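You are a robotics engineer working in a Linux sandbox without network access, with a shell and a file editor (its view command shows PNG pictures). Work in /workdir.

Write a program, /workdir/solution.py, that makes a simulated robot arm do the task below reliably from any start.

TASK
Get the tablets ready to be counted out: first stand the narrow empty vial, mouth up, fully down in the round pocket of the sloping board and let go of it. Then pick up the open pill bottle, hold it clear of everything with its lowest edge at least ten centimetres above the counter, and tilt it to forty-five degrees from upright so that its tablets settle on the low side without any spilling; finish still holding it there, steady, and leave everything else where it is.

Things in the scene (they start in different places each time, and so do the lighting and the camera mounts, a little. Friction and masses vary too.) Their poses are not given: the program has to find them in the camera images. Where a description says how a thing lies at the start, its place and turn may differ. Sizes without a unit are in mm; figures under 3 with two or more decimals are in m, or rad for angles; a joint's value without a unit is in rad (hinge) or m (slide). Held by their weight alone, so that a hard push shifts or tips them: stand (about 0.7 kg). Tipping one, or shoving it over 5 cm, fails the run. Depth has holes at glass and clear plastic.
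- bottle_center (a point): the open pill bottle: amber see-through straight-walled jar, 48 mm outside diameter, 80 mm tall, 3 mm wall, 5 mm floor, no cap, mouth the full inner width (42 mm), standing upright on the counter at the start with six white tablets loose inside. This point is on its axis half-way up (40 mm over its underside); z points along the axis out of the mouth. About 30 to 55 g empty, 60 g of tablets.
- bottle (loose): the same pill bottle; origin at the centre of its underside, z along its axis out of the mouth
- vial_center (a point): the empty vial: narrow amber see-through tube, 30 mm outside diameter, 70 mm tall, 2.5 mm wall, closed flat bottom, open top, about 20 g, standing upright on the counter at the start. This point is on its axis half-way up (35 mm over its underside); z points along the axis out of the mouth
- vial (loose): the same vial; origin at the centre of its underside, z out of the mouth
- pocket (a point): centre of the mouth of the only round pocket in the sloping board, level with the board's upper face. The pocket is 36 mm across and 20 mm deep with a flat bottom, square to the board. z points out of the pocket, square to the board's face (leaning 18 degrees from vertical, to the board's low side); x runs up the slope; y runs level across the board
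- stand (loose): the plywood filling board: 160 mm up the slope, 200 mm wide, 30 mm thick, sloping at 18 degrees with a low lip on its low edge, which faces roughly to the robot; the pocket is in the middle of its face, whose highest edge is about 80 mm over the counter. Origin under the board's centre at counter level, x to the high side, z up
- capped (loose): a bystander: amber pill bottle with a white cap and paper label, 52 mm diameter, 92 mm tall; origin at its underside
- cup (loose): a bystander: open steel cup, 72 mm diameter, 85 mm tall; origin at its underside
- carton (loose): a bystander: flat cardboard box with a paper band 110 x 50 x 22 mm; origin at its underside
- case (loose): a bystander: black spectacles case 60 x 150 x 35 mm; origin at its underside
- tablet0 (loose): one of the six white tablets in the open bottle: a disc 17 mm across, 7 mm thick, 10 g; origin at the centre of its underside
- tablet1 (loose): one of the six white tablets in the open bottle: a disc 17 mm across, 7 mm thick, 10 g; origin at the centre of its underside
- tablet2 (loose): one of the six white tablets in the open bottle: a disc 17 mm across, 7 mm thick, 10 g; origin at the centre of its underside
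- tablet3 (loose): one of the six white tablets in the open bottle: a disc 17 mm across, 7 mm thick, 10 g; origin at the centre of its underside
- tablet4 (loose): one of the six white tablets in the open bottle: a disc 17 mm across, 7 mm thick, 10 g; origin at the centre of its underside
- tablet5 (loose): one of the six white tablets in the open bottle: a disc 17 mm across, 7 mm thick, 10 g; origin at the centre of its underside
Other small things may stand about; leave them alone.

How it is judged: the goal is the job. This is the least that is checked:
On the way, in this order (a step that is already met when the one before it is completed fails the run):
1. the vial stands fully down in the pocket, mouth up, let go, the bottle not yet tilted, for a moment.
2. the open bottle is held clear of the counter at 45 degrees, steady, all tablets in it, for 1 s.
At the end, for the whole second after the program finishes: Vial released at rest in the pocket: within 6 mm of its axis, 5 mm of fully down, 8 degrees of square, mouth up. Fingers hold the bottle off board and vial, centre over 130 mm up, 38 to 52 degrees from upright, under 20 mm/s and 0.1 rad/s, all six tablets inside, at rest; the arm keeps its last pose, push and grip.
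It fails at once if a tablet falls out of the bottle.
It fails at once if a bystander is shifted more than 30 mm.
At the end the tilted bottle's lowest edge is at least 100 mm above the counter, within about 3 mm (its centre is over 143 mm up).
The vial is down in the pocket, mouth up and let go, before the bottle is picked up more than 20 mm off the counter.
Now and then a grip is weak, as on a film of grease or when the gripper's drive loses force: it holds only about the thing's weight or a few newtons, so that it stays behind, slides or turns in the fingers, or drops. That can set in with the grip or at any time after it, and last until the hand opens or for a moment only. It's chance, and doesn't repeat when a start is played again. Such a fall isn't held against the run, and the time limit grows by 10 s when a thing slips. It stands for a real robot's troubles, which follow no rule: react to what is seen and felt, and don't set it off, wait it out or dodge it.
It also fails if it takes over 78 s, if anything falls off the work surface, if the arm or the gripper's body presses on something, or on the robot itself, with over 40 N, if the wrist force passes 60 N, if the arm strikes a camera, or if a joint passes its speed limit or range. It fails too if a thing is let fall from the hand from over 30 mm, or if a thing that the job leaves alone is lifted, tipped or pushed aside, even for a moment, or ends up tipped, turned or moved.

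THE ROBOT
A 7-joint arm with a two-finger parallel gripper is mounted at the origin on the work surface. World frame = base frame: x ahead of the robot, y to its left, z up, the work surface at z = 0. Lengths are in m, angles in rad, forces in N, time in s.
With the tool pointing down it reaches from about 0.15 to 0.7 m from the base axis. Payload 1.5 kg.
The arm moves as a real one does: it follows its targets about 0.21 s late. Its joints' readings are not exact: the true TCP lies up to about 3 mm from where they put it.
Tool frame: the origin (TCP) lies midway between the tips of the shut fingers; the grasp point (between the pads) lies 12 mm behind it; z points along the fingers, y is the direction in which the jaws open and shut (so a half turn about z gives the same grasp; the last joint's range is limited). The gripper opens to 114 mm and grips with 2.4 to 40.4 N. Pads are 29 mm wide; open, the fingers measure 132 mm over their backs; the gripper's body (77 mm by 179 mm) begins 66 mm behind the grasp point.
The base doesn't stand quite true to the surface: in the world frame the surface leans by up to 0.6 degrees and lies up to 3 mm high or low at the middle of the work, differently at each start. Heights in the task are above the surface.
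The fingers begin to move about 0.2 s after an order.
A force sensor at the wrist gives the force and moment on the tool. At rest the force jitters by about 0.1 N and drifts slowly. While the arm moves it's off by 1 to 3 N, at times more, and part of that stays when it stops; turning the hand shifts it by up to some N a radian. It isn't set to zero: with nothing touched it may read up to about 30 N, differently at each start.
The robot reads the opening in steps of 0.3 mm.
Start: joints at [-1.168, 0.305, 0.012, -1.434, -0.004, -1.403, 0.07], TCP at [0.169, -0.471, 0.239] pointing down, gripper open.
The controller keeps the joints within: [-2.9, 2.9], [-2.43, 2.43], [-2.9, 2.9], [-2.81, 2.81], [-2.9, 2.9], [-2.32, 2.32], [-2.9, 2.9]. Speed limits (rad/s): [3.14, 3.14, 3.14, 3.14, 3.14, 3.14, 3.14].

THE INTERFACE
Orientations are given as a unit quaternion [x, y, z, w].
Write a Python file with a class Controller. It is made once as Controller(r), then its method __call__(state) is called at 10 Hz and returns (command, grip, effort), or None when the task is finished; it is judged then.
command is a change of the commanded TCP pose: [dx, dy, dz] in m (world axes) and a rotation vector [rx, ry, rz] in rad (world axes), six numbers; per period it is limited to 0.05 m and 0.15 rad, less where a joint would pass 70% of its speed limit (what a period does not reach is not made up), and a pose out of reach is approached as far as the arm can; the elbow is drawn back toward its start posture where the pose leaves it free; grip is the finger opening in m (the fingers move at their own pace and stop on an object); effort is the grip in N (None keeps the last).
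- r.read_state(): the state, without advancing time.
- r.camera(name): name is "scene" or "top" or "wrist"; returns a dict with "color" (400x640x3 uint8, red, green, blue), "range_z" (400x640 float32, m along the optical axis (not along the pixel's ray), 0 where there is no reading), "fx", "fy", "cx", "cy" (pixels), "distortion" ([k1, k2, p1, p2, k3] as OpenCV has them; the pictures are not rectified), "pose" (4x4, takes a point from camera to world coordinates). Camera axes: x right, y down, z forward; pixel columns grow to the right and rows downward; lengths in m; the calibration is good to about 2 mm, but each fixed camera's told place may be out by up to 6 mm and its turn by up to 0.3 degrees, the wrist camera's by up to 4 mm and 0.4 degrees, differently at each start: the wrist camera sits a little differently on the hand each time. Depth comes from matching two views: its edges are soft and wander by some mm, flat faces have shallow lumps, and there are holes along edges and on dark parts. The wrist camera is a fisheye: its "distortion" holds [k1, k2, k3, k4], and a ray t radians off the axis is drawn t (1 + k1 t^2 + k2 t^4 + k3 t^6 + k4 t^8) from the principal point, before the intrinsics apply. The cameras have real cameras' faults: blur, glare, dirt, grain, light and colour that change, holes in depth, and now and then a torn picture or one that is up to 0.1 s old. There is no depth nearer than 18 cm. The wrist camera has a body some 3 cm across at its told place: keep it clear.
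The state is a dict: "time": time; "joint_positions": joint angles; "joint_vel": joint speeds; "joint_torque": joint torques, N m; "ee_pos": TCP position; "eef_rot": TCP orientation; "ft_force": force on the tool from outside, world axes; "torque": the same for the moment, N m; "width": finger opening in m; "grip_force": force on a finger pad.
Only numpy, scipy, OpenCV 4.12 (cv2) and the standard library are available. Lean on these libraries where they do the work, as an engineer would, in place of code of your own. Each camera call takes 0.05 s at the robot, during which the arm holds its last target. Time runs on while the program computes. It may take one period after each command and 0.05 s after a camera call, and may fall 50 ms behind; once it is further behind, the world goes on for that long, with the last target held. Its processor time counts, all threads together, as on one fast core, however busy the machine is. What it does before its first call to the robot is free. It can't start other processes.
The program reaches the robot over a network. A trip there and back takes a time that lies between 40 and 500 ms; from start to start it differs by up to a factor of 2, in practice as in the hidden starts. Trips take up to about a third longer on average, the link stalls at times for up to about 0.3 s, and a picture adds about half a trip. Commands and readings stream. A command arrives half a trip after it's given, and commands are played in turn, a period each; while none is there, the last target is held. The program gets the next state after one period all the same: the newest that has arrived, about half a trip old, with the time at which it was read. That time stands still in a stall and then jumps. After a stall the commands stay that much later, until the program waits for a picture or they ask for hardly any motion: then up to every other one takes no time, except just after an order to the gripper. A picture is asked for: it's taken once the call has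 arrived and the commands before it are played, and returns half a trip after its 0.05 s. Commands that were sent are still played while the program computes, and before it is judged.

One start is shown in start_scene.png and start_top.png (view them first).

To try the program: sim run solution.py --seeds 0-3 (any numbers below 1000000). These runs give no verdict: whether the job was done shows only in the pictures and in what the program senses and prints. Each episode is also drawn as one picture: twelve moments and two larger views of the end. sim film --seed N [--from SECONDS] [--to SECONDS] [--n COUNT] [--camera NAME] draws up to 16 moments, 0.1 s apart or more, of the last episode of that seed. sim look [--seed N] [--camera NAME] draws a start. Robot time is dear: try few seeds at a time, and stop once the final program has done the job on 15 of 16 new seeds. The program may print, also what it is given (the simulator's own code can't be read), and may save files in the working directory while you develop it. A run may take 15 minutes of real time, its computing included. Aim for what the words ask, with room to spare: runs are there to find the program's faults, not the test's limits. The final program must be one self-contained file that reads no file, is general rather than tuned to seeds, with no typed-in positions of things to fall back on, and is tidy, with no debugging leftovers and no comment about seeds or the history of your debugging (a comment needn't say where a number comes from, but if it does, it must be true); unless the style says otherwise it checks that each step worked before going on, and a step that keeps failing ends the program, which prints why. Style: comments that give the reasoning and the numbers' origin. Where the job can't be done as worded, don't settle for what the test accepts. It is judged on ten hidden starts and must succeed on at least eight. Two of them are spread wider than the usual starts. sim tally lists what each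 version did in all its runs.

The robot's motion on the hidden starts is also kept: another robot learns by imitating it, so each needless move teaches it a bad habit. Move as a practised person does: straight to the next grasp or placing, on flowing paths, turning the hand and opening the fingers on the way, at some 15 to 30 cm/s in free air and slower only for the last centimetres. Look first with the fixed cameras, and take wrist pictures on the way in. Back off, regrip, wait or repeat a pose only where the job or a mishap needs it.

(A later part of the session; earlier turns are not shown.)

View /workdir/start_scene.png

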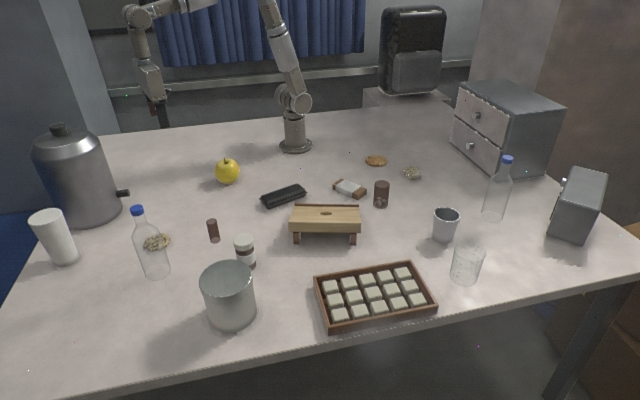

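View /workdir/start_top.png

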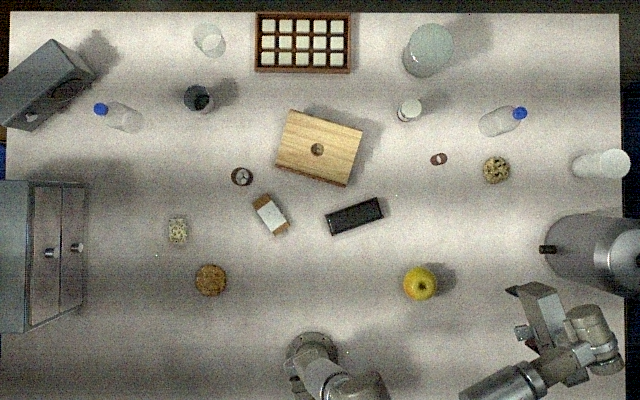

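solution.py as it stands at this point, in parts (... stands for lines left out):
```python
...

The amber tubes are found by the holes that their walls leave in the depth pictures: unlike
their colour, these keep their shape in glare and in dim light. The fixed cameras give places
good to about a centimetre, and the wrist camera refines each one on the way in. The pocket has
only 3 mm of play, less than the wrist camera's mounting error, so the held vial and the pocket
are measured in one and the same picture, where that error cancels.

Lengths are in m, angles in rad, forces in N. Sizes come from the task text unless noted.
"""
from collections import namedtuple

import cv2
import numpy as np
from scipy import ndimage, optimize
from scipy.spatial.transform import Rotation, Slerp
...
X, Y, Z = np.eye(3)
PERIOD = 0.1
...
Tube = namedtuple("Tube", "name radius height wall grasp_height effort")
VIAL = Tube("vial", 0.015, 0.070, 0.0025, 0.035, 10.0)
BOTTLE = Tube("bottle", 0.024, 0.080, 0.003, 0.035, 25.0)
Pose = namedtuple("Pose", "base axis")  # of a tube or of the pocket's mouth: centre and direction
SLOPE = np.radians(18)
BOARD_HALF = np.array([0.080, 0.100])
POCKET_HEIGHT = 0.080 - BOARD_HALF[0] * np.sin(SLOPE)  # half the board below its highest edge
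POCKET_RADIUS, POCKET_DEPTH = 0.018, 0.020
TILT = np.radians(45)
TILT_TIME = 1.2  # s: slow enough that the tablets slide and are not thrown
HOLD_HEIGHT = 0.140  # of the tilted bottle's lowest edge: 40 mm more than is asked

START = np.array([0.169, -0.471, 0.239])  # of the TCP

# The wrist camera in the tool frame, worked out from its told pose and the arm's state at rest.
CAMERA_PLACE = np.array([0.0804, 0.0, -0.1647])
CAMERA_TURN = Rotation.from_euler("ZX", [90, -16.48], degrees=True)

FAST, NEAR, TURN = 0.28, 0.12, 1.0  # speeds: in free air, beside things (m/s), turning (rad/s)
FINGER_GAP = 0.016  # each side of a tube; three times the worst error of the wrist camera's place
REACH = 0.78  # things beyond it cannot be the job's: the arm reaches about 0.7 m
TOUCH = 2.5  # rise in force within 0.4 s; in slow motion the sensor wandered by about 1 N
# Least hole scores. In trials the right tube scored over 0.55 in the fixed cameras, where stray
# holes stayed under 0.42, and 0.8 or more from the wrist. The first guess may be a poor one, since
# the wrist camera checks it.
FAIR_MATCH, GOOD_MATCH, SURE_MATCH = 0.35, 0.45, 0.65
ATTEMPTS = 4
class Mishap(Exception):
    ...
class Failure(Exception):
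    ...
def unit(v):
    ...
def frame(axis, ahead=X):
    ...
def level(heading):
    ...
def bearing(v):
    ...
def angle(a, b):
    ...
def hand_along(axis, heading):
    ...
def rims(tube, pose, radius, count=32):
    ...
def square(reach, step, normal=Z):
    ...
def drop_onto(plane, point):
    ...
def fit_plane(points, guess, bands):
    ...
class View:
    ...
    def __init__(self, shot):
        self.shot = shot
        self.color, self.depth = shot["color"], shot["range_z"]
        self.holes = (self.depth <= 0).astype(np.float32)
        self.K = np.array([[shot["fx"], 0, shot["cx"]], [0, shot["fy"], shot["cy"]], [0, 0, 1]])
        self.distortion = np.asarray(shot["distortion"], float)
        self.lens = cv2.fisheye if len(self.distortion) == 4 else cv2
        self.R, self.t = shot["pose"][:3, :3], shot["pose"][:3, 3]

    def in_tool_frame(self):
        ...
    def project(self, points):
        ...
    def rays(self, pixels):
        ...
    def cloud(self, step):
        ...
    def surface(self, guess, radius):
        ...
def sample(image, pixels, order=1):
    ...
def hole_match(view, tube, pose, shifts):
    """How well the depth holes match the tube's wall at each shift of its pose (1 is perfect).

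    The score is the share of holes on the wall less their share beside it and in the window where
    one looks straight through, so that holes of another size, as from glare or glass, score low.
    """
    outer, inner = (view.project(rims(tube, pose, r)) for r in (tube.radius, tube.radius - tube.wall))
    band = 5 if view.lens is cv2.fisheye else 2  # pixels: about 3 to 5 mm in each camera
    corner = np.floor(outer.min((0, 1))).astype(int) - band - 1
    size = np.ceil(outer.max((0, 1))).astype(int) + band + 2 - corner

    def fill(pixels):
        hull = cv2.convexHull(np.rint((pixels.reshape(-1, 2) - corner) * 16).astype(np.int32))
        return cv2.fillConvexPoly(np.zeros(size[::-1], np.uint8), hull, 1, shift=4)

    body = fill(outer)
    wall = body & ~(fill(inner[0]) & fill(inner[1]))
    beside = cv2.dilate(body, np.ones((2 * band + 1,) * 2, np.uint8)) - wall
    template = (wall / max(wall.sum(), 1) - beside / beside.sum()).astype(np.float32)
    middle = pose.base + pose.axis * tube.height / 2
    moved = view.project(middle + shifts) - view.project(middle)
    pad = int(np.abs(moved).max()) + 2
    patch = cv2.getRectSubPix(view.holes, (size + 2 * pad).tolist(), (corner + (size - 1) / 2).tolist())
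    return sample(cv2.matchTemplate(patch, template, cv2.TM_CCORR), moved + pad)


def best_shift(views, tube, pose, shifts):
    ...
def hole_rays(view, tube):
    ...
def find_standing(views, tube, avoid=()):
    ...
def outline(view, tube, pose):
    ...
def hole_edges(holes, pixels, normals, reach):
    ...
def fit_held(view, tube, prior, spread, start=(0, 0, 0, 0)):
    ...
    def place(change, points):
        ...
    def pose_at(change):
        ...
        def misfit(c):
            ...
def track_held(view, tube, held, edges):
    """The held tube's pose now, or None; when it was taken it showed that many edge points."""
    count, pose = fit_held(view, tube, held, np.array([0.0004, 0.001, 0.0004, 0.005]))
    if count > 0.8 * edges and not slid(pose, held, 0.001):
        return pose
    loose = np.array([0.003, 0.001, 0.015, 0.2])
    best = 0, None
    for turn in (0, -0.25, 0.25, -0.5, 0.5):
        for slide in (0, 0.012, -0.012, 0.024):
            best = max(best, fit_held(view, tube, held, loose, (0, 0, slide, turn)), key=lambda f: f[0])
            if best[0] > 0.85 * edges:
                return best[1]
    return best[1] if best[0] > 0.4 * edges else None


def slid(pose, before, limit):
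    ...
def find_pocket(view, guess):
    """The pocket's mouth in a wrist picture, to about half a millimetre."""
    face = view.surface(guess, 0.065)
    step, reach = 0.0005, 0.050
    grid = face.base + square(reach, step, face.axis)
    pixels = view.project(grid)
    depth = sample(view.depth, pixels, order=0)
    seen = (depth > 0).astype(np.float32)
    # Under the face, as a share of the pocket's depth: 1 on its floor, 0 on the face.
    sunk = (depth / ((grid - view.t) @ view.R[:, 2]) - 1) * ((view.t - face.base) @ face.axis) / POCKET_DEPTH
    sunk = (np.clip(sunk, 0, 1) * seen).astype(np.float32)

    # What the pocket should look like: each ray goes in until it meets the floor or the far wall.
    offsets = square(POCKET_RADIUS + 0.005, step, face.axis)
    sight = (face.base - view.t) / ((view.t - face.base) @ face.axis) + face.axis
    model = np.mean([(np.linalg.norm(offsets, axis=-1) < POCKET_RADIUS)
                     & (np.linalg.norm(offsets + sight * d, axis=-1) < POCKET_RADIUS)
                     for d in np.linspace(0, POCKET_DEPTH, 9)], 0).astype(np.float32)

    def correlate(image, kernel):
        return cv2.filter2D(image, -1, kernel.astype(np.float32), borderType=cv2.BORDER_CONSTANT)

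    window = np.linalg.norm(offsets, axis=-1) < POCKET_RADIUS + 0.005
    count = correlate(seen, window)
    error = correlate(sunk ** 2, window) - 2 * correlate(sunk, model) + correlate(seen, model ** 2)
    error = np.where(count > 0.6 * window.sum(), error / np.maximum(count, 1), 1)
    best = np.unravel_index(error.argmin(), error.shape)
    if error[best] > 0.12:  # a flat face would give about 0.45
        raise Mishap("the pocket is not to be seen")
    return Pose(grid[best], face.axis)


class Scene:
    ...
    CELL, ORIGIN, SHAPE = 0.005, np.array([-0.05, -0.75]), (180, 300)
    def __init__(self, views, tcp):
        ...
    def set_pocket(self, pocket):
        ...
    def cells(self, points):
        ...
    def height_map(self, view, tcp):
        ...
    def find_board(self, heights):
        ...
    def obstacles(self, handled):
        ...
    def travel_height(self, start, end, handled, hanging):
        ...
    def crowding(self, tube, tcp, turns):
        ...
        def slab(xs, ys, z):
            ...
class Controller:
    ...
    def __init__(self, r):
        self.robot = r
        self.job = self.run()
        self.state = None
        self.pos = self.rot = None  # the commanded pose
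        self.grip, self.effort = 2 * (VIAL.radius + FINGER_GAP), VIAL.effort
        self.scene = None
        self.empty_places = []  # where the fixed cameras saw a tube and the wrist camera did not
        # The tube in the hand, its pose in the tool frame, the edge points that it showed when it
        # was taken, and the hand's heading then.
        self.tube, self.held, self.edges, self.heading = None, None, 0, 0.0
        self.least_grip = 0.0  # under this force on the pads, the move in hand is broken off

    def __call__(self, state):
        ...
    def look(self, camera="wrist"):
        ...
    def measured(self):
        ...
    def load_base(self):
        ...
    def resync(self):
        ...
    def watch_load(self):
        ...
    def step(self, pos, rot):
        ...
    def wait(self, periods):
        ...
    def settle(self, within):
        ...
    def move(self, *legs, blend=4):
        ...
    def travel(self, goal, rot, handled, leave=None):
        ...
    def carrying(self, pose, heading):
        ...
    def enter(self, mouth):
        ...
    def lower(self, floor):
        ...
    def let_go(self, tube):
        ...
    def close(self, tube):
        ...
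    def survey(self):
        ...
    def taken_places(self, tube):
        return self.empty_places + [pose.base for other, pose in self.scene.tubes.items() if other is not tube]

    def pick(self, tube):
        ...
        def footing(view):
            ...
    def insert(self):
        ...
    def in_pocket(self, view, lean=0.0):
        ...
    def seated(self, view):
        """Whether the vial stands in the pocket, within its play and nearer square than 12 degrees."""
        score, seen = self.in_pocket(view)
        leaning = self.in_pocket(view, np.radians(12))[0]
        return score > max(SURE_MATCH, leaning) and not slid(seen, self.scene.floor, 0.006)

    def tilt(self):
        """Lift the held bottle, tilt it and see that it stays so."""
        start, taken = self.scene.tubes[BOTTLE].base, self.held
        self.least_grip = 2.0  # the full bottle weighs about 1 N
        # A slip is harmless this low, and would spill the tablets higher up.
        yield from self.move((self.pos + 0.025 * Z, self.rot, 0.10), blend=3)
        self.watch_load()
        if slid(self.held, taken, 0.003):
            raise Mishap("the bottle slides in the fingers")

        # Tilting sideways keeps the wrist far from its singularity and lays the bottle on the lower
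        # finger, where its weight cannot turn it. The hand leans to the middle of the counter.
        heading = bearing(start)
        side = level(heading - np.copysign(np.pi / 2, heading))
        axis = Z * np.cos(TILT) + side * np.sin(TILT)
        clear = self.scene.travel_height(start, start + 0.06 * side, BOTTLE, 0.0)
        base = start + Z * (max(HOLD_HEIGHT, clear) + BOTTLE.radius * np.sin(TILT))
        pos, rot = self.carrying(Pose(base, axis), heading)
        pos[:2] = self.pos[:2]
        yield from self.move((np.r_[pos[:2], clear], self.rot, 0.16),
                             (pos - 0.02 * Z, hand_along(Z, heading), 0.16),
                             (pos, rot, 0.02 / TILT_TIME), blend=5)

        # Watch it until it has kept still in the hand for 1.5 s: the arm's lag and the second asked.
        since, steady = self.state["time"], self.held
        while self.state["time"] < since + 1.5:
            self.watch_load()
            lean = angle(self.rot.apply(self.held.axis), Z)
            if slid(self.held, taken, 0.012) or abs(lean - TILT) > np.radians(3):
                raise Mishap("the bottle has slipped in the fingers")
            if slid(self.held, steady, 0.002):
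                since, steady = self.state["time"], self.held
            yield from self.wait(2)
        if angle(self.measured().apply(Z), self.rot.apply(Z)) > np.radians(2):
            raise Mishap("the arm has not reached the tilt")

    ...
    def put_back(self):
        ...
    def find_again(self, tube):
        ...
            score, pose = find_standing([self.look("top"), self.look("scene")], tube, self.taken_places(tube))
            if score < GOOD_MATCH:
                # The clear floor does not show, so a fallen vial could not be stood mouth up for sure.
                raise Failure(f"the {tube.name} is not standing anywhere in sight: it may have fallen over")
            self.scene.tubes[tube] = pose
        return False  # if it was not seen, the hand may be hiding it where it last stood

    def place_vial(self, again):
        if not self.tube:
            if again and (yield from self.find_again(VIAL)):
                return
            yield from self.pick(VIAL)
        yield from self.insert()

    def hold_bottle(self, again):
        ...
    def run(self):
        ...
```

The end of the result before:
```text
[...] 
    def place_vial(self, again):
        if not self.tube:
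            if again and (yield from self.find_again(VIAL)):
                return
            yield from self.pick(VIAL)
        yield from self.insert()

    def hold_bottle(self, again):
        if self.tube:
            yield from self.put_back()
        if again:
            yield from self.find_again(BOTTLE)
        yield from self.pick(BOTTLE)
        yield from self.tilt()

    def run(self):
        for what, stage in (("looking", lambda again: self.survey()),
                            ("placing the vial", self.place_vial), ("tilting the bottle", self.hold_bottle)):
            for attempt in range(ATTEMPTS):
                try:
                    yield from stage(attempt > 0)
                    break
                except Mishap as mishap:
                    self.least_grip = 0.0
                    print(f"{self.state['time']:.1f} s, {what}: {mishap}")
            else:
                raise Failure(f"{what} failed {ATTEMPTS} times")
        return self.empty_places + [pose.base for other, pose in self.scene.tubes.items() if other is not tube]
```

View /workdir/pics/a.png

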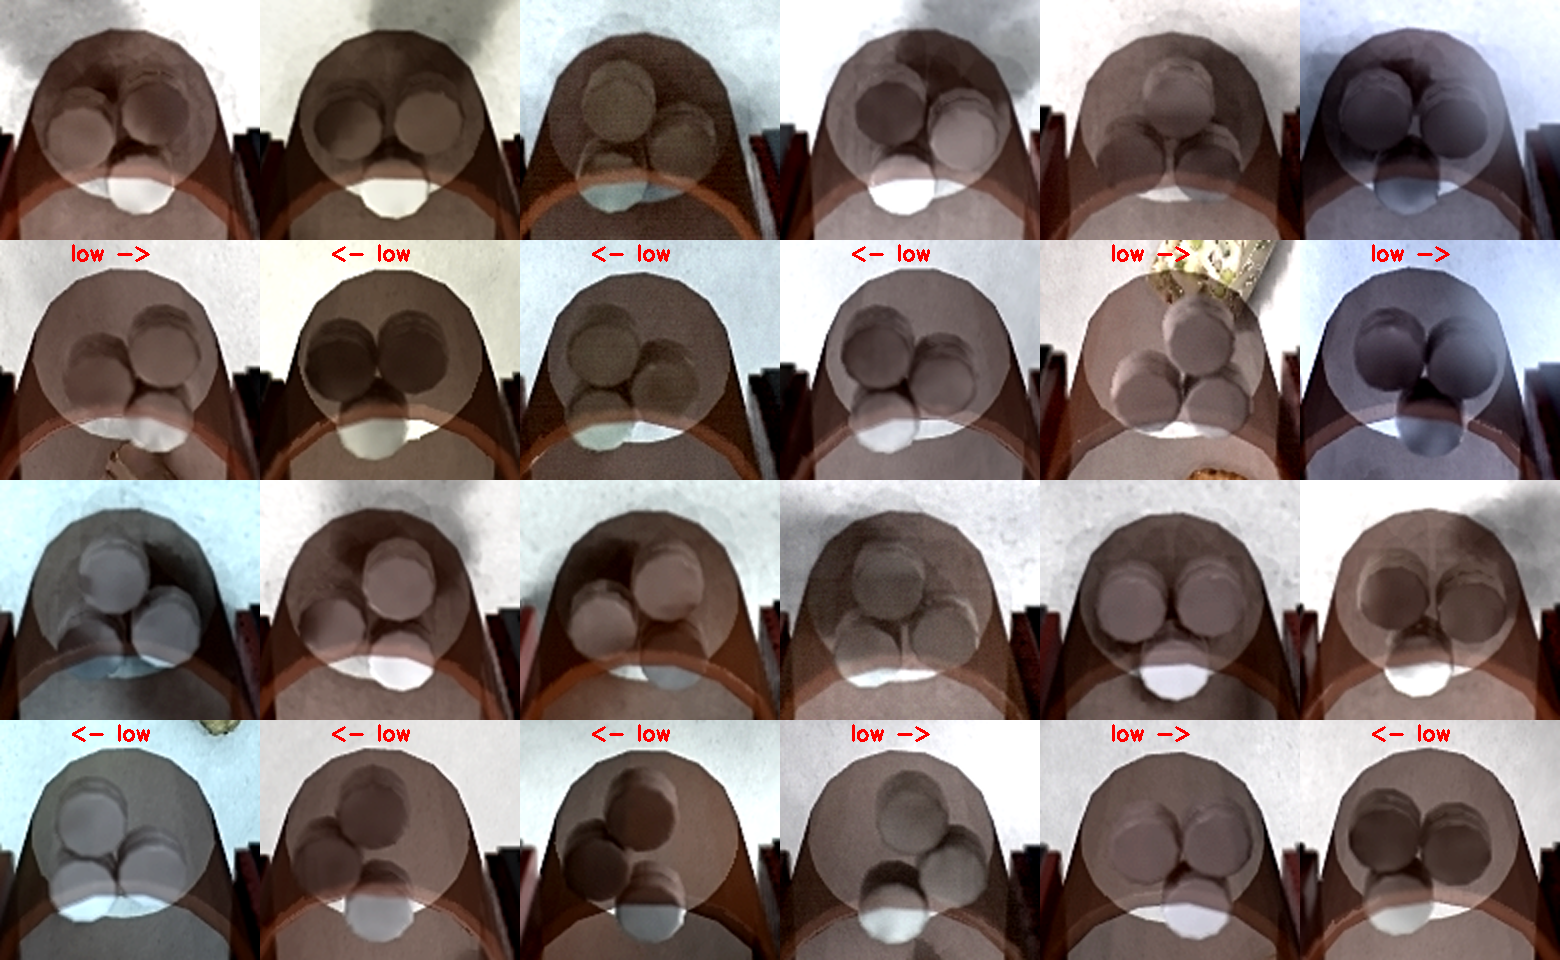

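```bash
cd /workdir; python3 - <<'E'
import pickle,glob
from solution import *
np.set_printoptions(precision=0,suppress=True,linewidth=220)
for f in sorted(glob.glob('data/r*.pkl')):
  log,pics=pickle.load(open(f,'rb'))
  if 'tilt' not in log[-2][3]: continue
  S=[l[0] for l in log[-10:]]; dt=np.maximum(np.diff([s['time'] for s in S]),.05)
  v=np.linalg.norm(np.diff([s['ee_pos'] for s in S],axis=0),axis=1)/dt*1000
  R=Rotation.from_quat([s['eef_rot'] for s in S]); w=(R[1:]*R[:-1].inv()).magnitude()/dt*1000
  print(f[6:12],v,w,(S[-1]['joint_positions']-S[-3]['joint_positions'])/dt[-2:].sum()*1000)
E
```

```text
002235 [12.  4.  0.  1.  0.  0.  0.  0.  0.] [70. 20.  5.  3.  2.  2.  1.  1.  1.] [-1. -0.  2.  0. -0. -0.  1.]
005329 [12.  5.  6.  3.  2.  1.  1.  0.  0.] [577. 344.  86.  27.   7.   3.   2.   1.   1.] [ 10.   4. -18.   3.  11.   5.  -7.]
021655 [10.  4.  1.  0.  0.  1.  0.  1.  1.] [74. 22.  6.  2.  1.  2.  3.  2.  2.] [ 2.  1. -3. -0.  3. -0. -2.]
032997 [8. 2. 0. 0. 0. 0. 1. 1. 1.] [56. 15.  3.  3.  2.  2.  3.  2.  4.] [ 2.  1. -3.  1.  3.  1. -2.]
033253 [26. 23. 10.  9.  8.  3.  3.  1.  4.] [438. 247.  65.  23.  21.   9.   6.   2.   9.] [-9.  0. 13. -3. -5.  4.  4.]
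033389 [12. 26. 13. 10. 12.  4.  1.  1.  1.] [438. 220.  51.  20.  18.  10.   2.   2.   4.] [-2.  1.  4.  0. -4.  1.  2.]
038899 [8. 2. 0. 1. 2. 1. 1. 0. 0.] [62. 16.  4.  6.  6.  3.  4.  1.  1.] [ 2.  1. -5.  1.  4.  2. -2.]
045823 [11. 15.  8.  2.  0.  1.  1.  1.  1.] [457. 253.  68.  18.   4.   7.   3.   3.   2.] [ 4.  2. -7. -0.  5.  2. -3.]
054519 [18. 17.  8.  9.  2.  6.  3.  1.  0.] [433. 234.  58.  21.   7.  14.   5.   2.   2.] [ 3.  1. -6.  1.  5.  2. -3.]
058075 [13.  6.  6.  8. 10.  6.  4.  2.  1.] [91. 29. 11. 14. 13.  8.  7.  4.  2.] [ 0. -0. -6.  1.  3. -1. -1.]
060981 [14.  4.  1.  2.  2.  1.  1.  1.  2.] [70. 19.  5.  6.  5.  3.  2.  2.  5.] [-4. -0.  7. -4. -5.  2.  3.]
065654 [12. 11.  6.  1.  0.  0.  0.  0.  0.] [462. 234.  53.  13.   2.   1.   1.   1.   1.] [ 1.  0. -1. -0.  0. -0. -0.]
071601 [1. 2. 2. 1. 1. 1. 1. 0. 0.] [10.  8.  5.  4.  3.  3.  1.  1.  0.] [ 5.  2. -8.  1.  5.  3. -3.]
073210 [16. 22.  9.  3.  1.  1.  2.  2.  2.] [440. 259.  63.  17.   6.   4.   4.   5.   5.] [-11.  -0.  15.  -6.  -6.   4.   4.]
074391 [16. 16. 13.  9.  5.  6.  3.  1.  0.] [543. 300.  60.  19.  11.  13.   5.   3.   0.] [-4.  0.  7.  0. -5.  3.  3.]
077874 [12.  4.  1.  1.  1.  1.  2.  1.  0.] [72. 21.  5.  5.  5.  2.  5.  2.  1.] [-2. -0.  5. -0. -4.  2.  2.]
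079090 [16. 14.  9.  7.  7.  5.  1.  1.  1.] [443. 229.  58.  18.  15.  13.   6.   3.   1.] [ 4.  1. -6.  0.  5.  2. -3.]
087882 [13. 24. 12.  4.  1.  1.  2.  1.  4.] [442. 245.  65.  18.   7.   5.   4.   1.   7.] [-7. -0. 11. -3. -6.  4.  4.]
089936 [16. 14.  7.  4.  3.  3.  3.  2.  1.] [487. 265.  70.  22.   7.   8.   6.   4.   1.] [-13.  -0.  25.  -6. -15.   6.   8.]
109047 [10. 21. 11.  3.  0.  1.  2.  1.  0.] [470. 268.  63.  15.   7.   5.   5.   3.   1.] [-4.  0.  7.  0. -5.  3.  3.]
155470 [12. 23. 12.  3.  0.  2.  0.  1.  0.] [451. 252.  64.  16.   3.   5.   2.   3.   1.] [-3.  0.  6. -0. -5.  3.  3.]
162086 [7. 2. 0. 1. 0. 1. 1. 0. 0.] [57. 15.  4.  6.  3.  3.  3.  1.  1.] [ 3.  1. -6.  1.  4.  2. -2.]
183958 [21. 16.  9.  9. 12.  3.  2.  2.  3.] [430. 237.  58.  23.  30.   8.   4.   4.   5.] [-10.   0.  15.  -6.  -6.   4.   4.]
```

```bash
cd /workdir; python3 - <<'E'
s=open('solution.py').read()
def rep(a,b):
    global s
    assert s.count(a)==1,(s.count(a),a); s=s.replace(a,b)
rep('self.color, self.depth = shot["color"], shot["range_z"]','self.depth = shot["range_z"]')
rep('three times the worst','four times the worst')
rep('about 3 to 5 mm in each camera','some 3 to 6 mm on the counter')
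rep('a flat face would give about 0.45','a flat face would give about 0.5')
rep('''        return self.empty_places + [pose.base for other, pose in self.scene.tubes.items() if other is not tube]''','''        """Places where this tube need not be looked for."""
        return self.empty_places + [p.base for other, p in self.scene.tubes.items() if other is not tube]''')
rep('''        # Watch it until it has kept still in the hand for 1.5 s: the arm's lag and the second asked.''','''        # Watch until it has kept still in the hand for 1.8 s: the arm's settling and the second asked.
        # A short slide that has stopped is put up with, as the height has room to spare.''')
rep('since + 1.5','since + 1.8')
rep('''within its play and nearer square than 12 degrees."""''','''within its play, and looks square, not leaning."""''')
rep('''np.radians(12))[0]
''','''np.radians(12))[0]  # wins from about half this lean
''') if False else None
rep('''    count, pose = fit_held(view, tube, held, np.array([0.0004''','''    # Mostly it has not moved, and a tight prior settles the distance, which a silhouette shows poorly.
    count, pose = fit_held(view, tube, held, np.array([0.0004''')
rep('''    loose = np.array([0.003, 0.001, 0.015, 0.2])
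''','''    loose = np.array([0.003, 0.001, 0.015, 0.2])  # it has slid or turned: try from several starts
''')
rep('''Lengths are in m, angles in rad, forces in N. Sizes come from the task text unless noted.''','''Each step is checked by sight or touch. After a mishap the tube is found and taken afresh; a tube
that has fallen over, or a stage that fails four times, ends the program with the reason.

Lengths are in m, angles in rad, forces in N. The things' sizes come from the task text.''')
rep('''    def place_vial(self, again):''','''    # ---- stages

    def place_vial(self, again):''')
rep('''# of the TCP''','''# of the TCP, from the robot's description''')
rep("the move in hand is broken off","a move is broken off")
open('solution.py','w').write(s)
E
python3 -m pyflakes solution.py 2>&1 | head -3; sim run solution.py --seeds 100-115 | grep -v -e drawn -e printed
```

```text
seed 100: ran (21.87 s, 0.27 s of it while the program computed)
  peaks (forces smoothed over 0.04 s; joint_speed as a share of its limit): {'wrist_N': 7.06, 'joint_speed': 0.19}
    done
seed 101: ran (24.12 s, 0.23 s of it while the program computed)
  peaks (forces smoothed over 0.04 s; joint_speed as a share of its limit): {'wrist_N': 8.77, 'joint_speed': 0.19}
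    done
seed 102: ran (23.69 s, 0.23 s of it while the program computed)
  peaks (forces smoothed over 0.04 s; joint_speed as a share of its limit): {'wrist_N': 8.41, 'joint_speed': 0.2}
    done
seed 103: ran (23.68 s, 0.59 s of it while the program computed)
  peaks (forces smoothed over 0.04 s; joint_speed as a share of its limit): {'wrist_N': 2.13, 'joint_speed': 0.37}
    done
seed 104: ran (24.03 s, 0.5 s of it while the program computed)
  peaks (forces smoothed over 0.04 s; joint_speed as a share of its limit): {'wrist_N': 2.99, 'joint_speed': 0.31}
    done
seed 105: ran (23.97 s, 0.24 s of it while the program computed)
  peaks (forces smoothed over 0.04 s; joint_speed as a share of its limit): {'wrist_N': 11.32, 'joint_speed': 0.21}
    done
seed 106: ran (22.04 s, 0.1 s of it while the program computed)
  peaks (forces smoothed over 0.04 s; joint_speed as a share of its limit): {'wrist_N': 10.49, 'joint_speed': 0.2}
    done
seed 107: ran (22.37 s, 0.13 s of it while the program computed)
  peaks (forces smoothed over 0.04 s; joint_speed as a share of its limit): {'wrist_N': 9.77, 'joint_speed': 0.21}
    done
seed 108: ran (23.39 s, 0.29 s of it while the program computed)
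  peaks (forces smoothed over 0.04 s; joint_speed as a share of its limit): {'wrist_N': 8.24, 'joint_speed': 0.18}
    done
seed 109: ran (22.09 s, 0.26 s of it while the program computed)
  peaks (forces smoothed over 0.04 s; joint_speed as a share of its limit): {'wrist_N': 9.39, 'joint_speed': 0.2}
    done
seed 110: ran (21.07 s, 0.22 s of it while the program computed)
  peaks (forces smoothed over 0.04 s; joint_speed as a share of its limit): {'wrist_N': 11.1, 'joint_speed': 0.2}
    done
seed 111: ran (22.62 s, 0.2 s of it while the program computed)
  peaks (forces smoothed over 0.04 s; joint_speed as a share of its limit): {'wrist_N': 7.26, 'joint_speed': 0.31}
    done
seed 112: ran (22.31 s, 0.19 s of it while the program computed)
  peaks (forces smoothed over 0.04 s; joint_speed as a share of its limit): {'wrist_N': 13.95, 'joint_speed': 0.24}
    done
seed 113: ran (24.77 s, 0.17 s of it while the program computed)
  peaks (forces smoothed over 0.04 s; joint_speed as a share of its limit): {'wrist_N': 11.07, 'joint_speed': 0.33}
    done
seed 114: ran (22.63 s, 0.14 s of it while the program computed)
  peaks (forces smoothed over 0.04 s; joint_speed as a share of its limit): {'wrist_N': 6.32, 'joint_speed': 0.2}
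    done
seed 115: ran (23.18 s, 0.17 s of it while the program computed)
  peaks (forces smoothed over 0.04 s; joint_speed as a share of its limit): {'wrist_N': 10.78, 'joint_speed': 0.23}
    done
16 run
```

```bash
cd /workdir; python3 - <<'E'
import cv2,glob,numpy as np
F=[glob.glob(f'pics/film_*_{s}.png')[0] for s in range(100,116)]
im=[]
for s,f in zip(range(100,116),F):
    a=cv2.imread(f); sc=cv2.resize(a[450+10:450+170,900+60:900+260],(400,320),interpolation=cv2.INTER_CUBIC); w=cv2.resize(a[675+130:,170:430],(260,320))
    x=np.hstack([sc,w]); cv2.putText(x,str(s),(5,25),0,.8,(0,0,255),2); im.append(x)
for k,n in ((0,'a'),(8,'b')): cv2.imwrite(f'pics/{n}.png',np.vstack([np.hstack(im[k+i:k+i+2]) for i in range(0,8,2)]))
E
sim film --seed 103 --from 9 --to 14.5 --n 12 --camera wrist; sim film --seed 104 --from 9 --to 14.5 --n 12 --camera wrist; sim tally | tail -8
```

View /workdir/pics/a.png

View /workdir/pics/b.png

```text
picture: /workdir/pics/part_0_103.png
picture: /workdir/pics/part_1_104.png
version 5, lay.py: 1 runs, on seeds 3; peak wrist force 1 N, highest fall 7 mm, largest shift of a thing to be left alone 0 mm
version 6, dev.py: 8 runs, on seeds 1-8; peak wrist force 14 N, highest fall 0 mm, largest shift of a thing to be left alone 0 mm
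version 7, dev.py: 12 runs, on seeds 9-20; peak wrist force 17 N, highest fall 0 mm, largest shift of a thing to be left alone 0 mm
version 8, inj1.py: 1 runs, on seeds 21; peak wrist force 11 N, highest fall 1 mm, largest shift of a thing to be left alone 0 mm
version 9, inj2.py: 1 runs, on seeds 22; peak wrist force 33 N, highest fall 16 mm, largest shift of a thing to be left alone 0 mm
version 10, inj3.py: 1 runs, on seeds 23; peak wrist force 1 N, highest fall 80 mm, largest shift of a thing to be left alone 0 mm
version 11, inj2.py: 1 runs, on seeds 22; peak wrist force 10 N, highest fall 15 mm, largest shift of a thing to be left alone 0 mm
version 12, solution.py as it stands: 16 runs, on seeds 100-115; peak wrist force 14 N, highest fall 0 mm, largest shift of a thing to be left alone 0 mm
```

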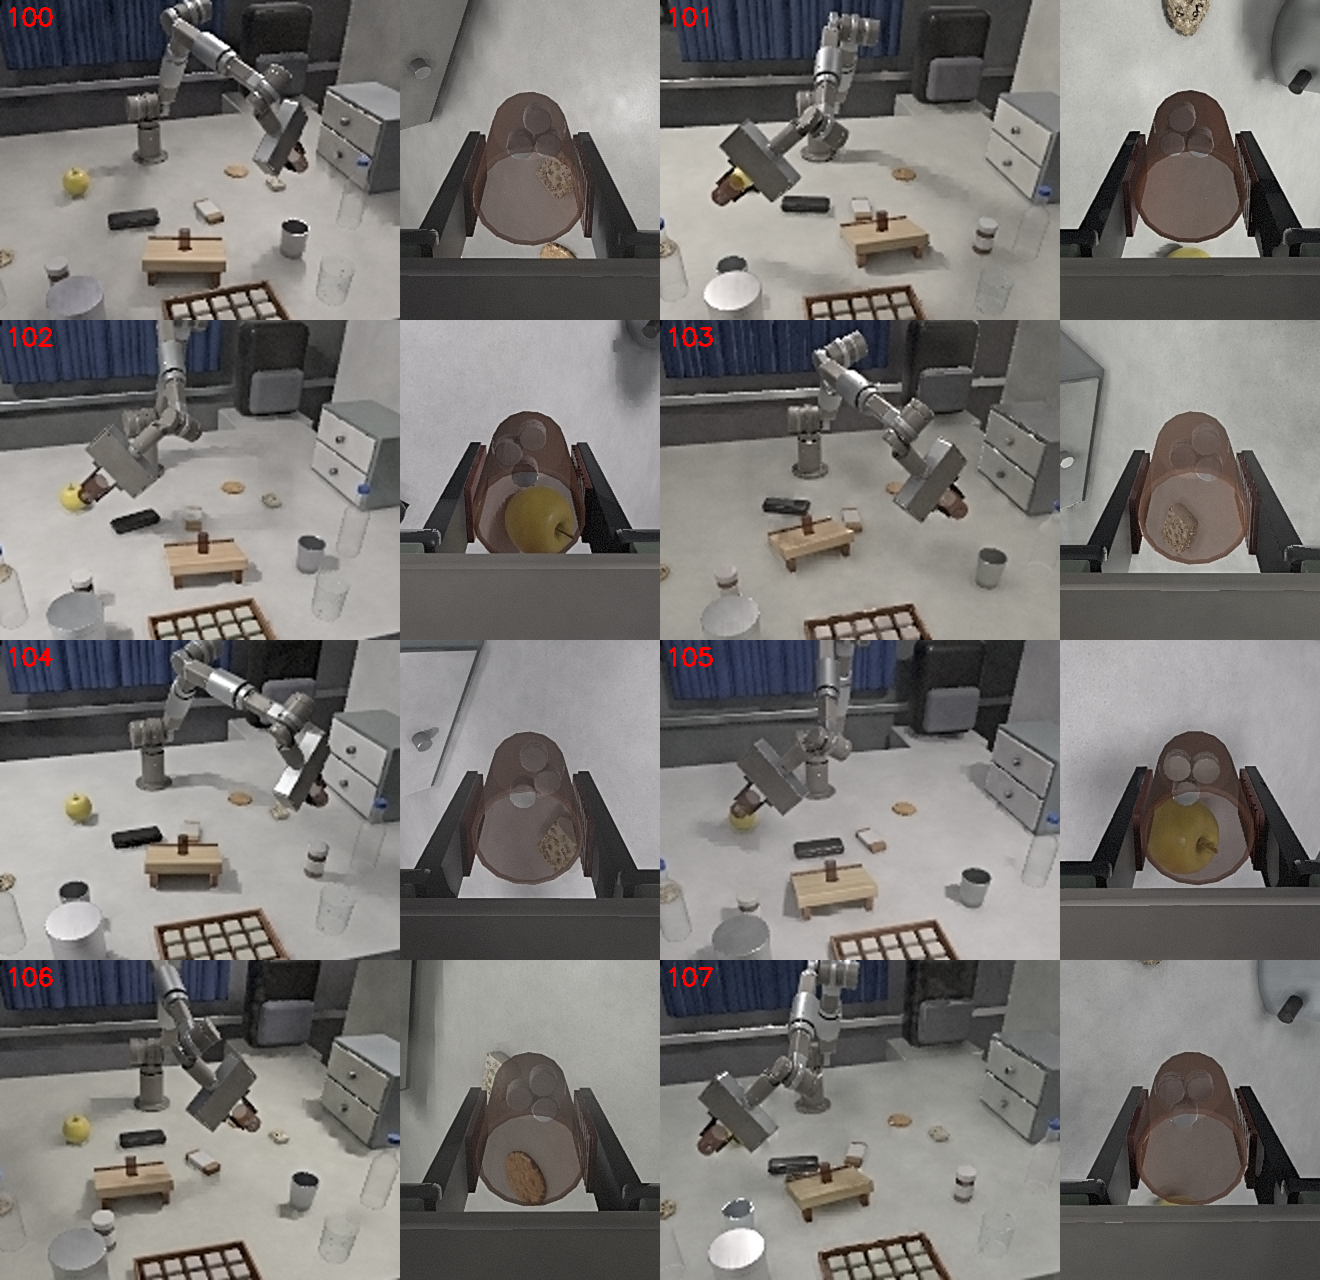

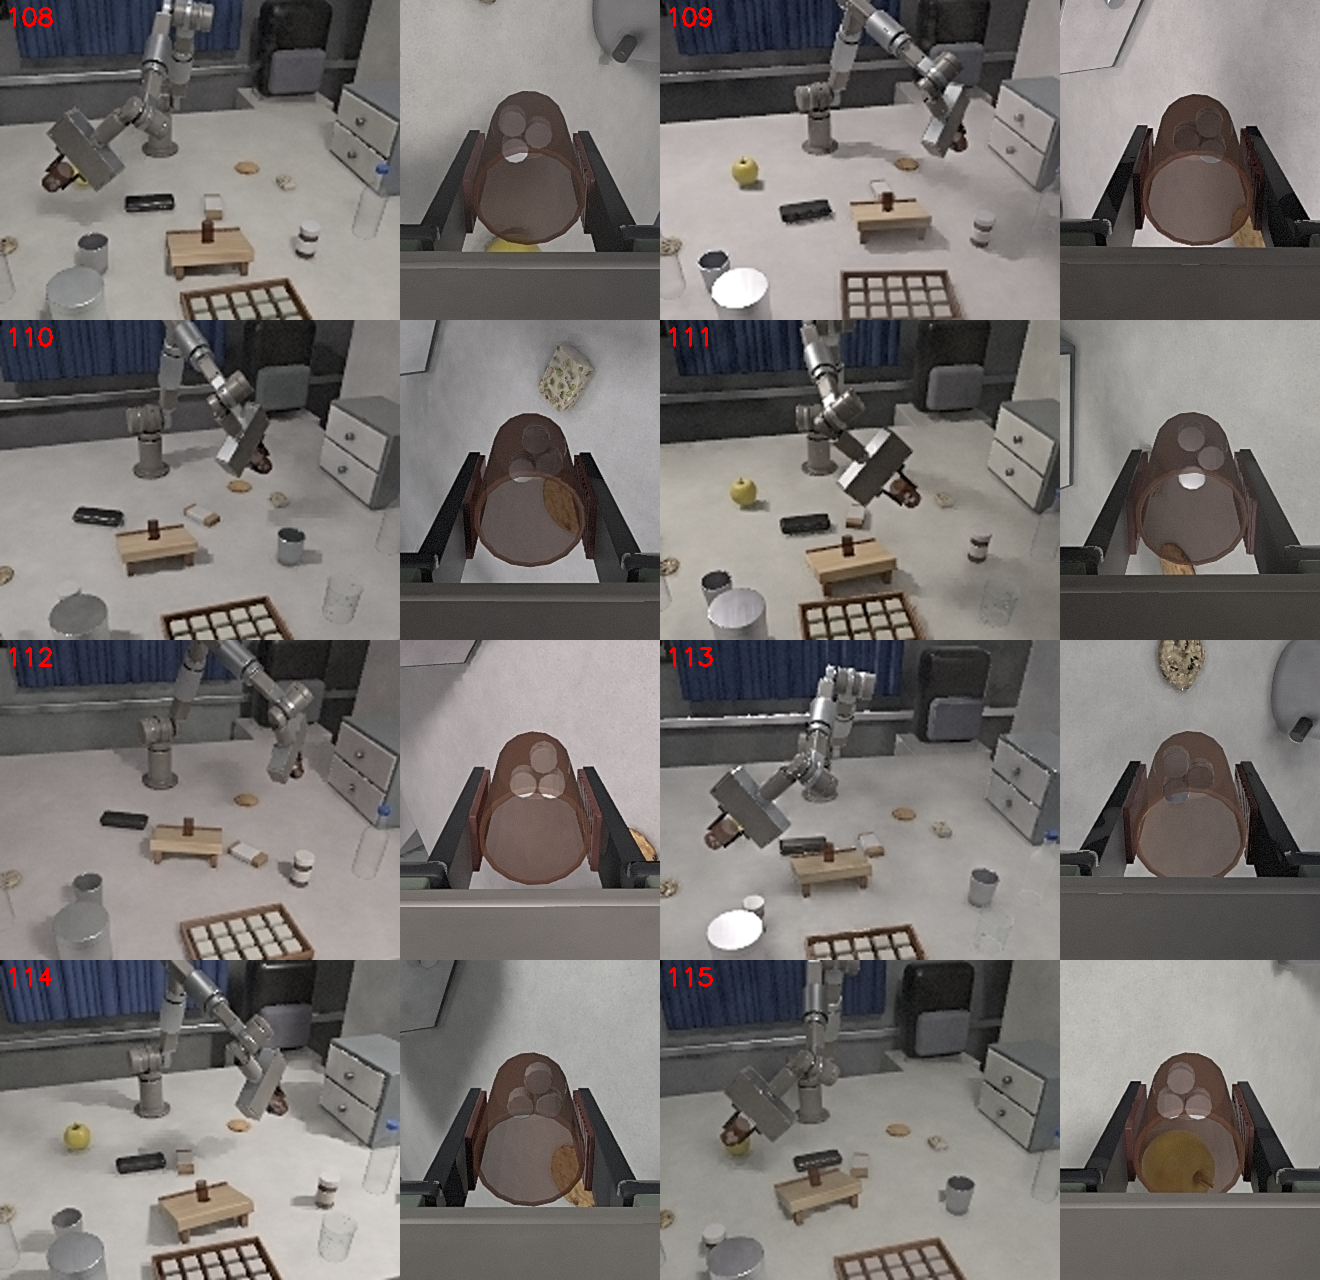

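View /workdir/pics/part_0_103.png

View /workdir/pics/part_1_104.png

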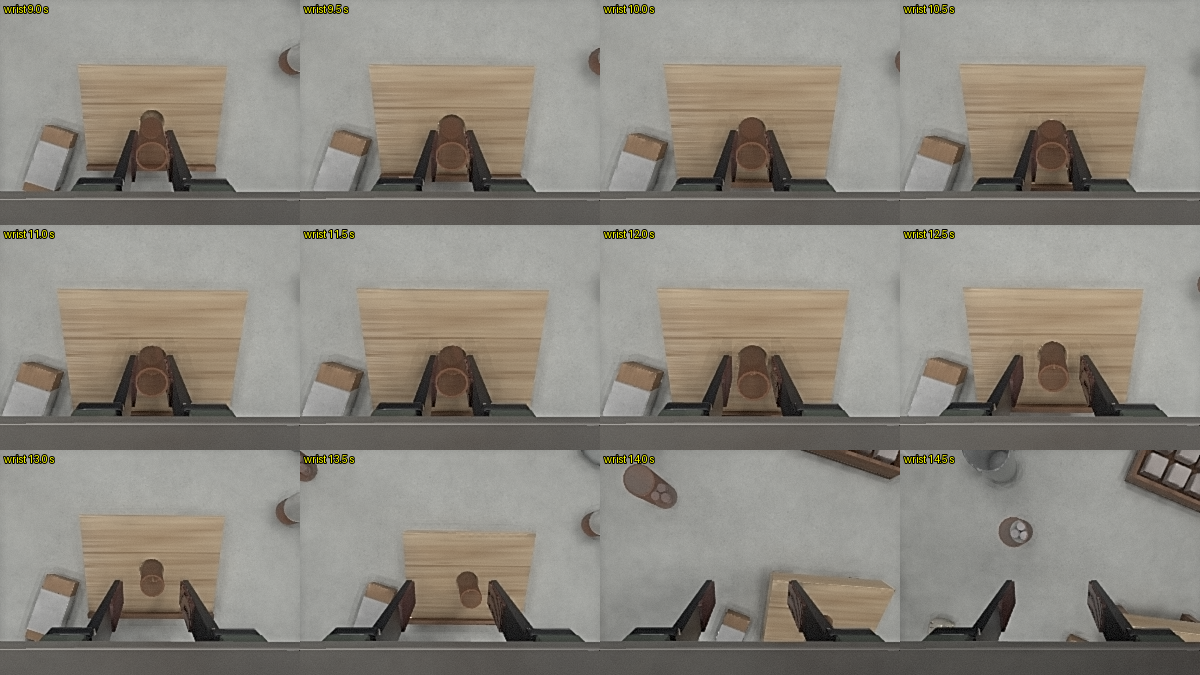

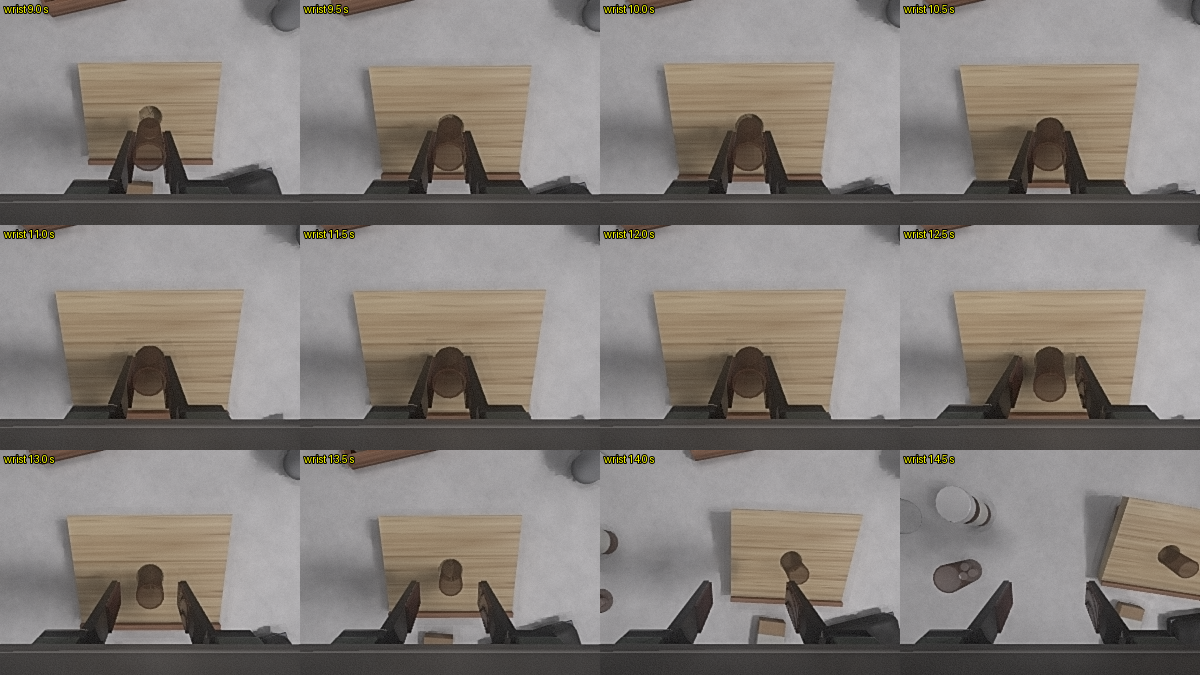

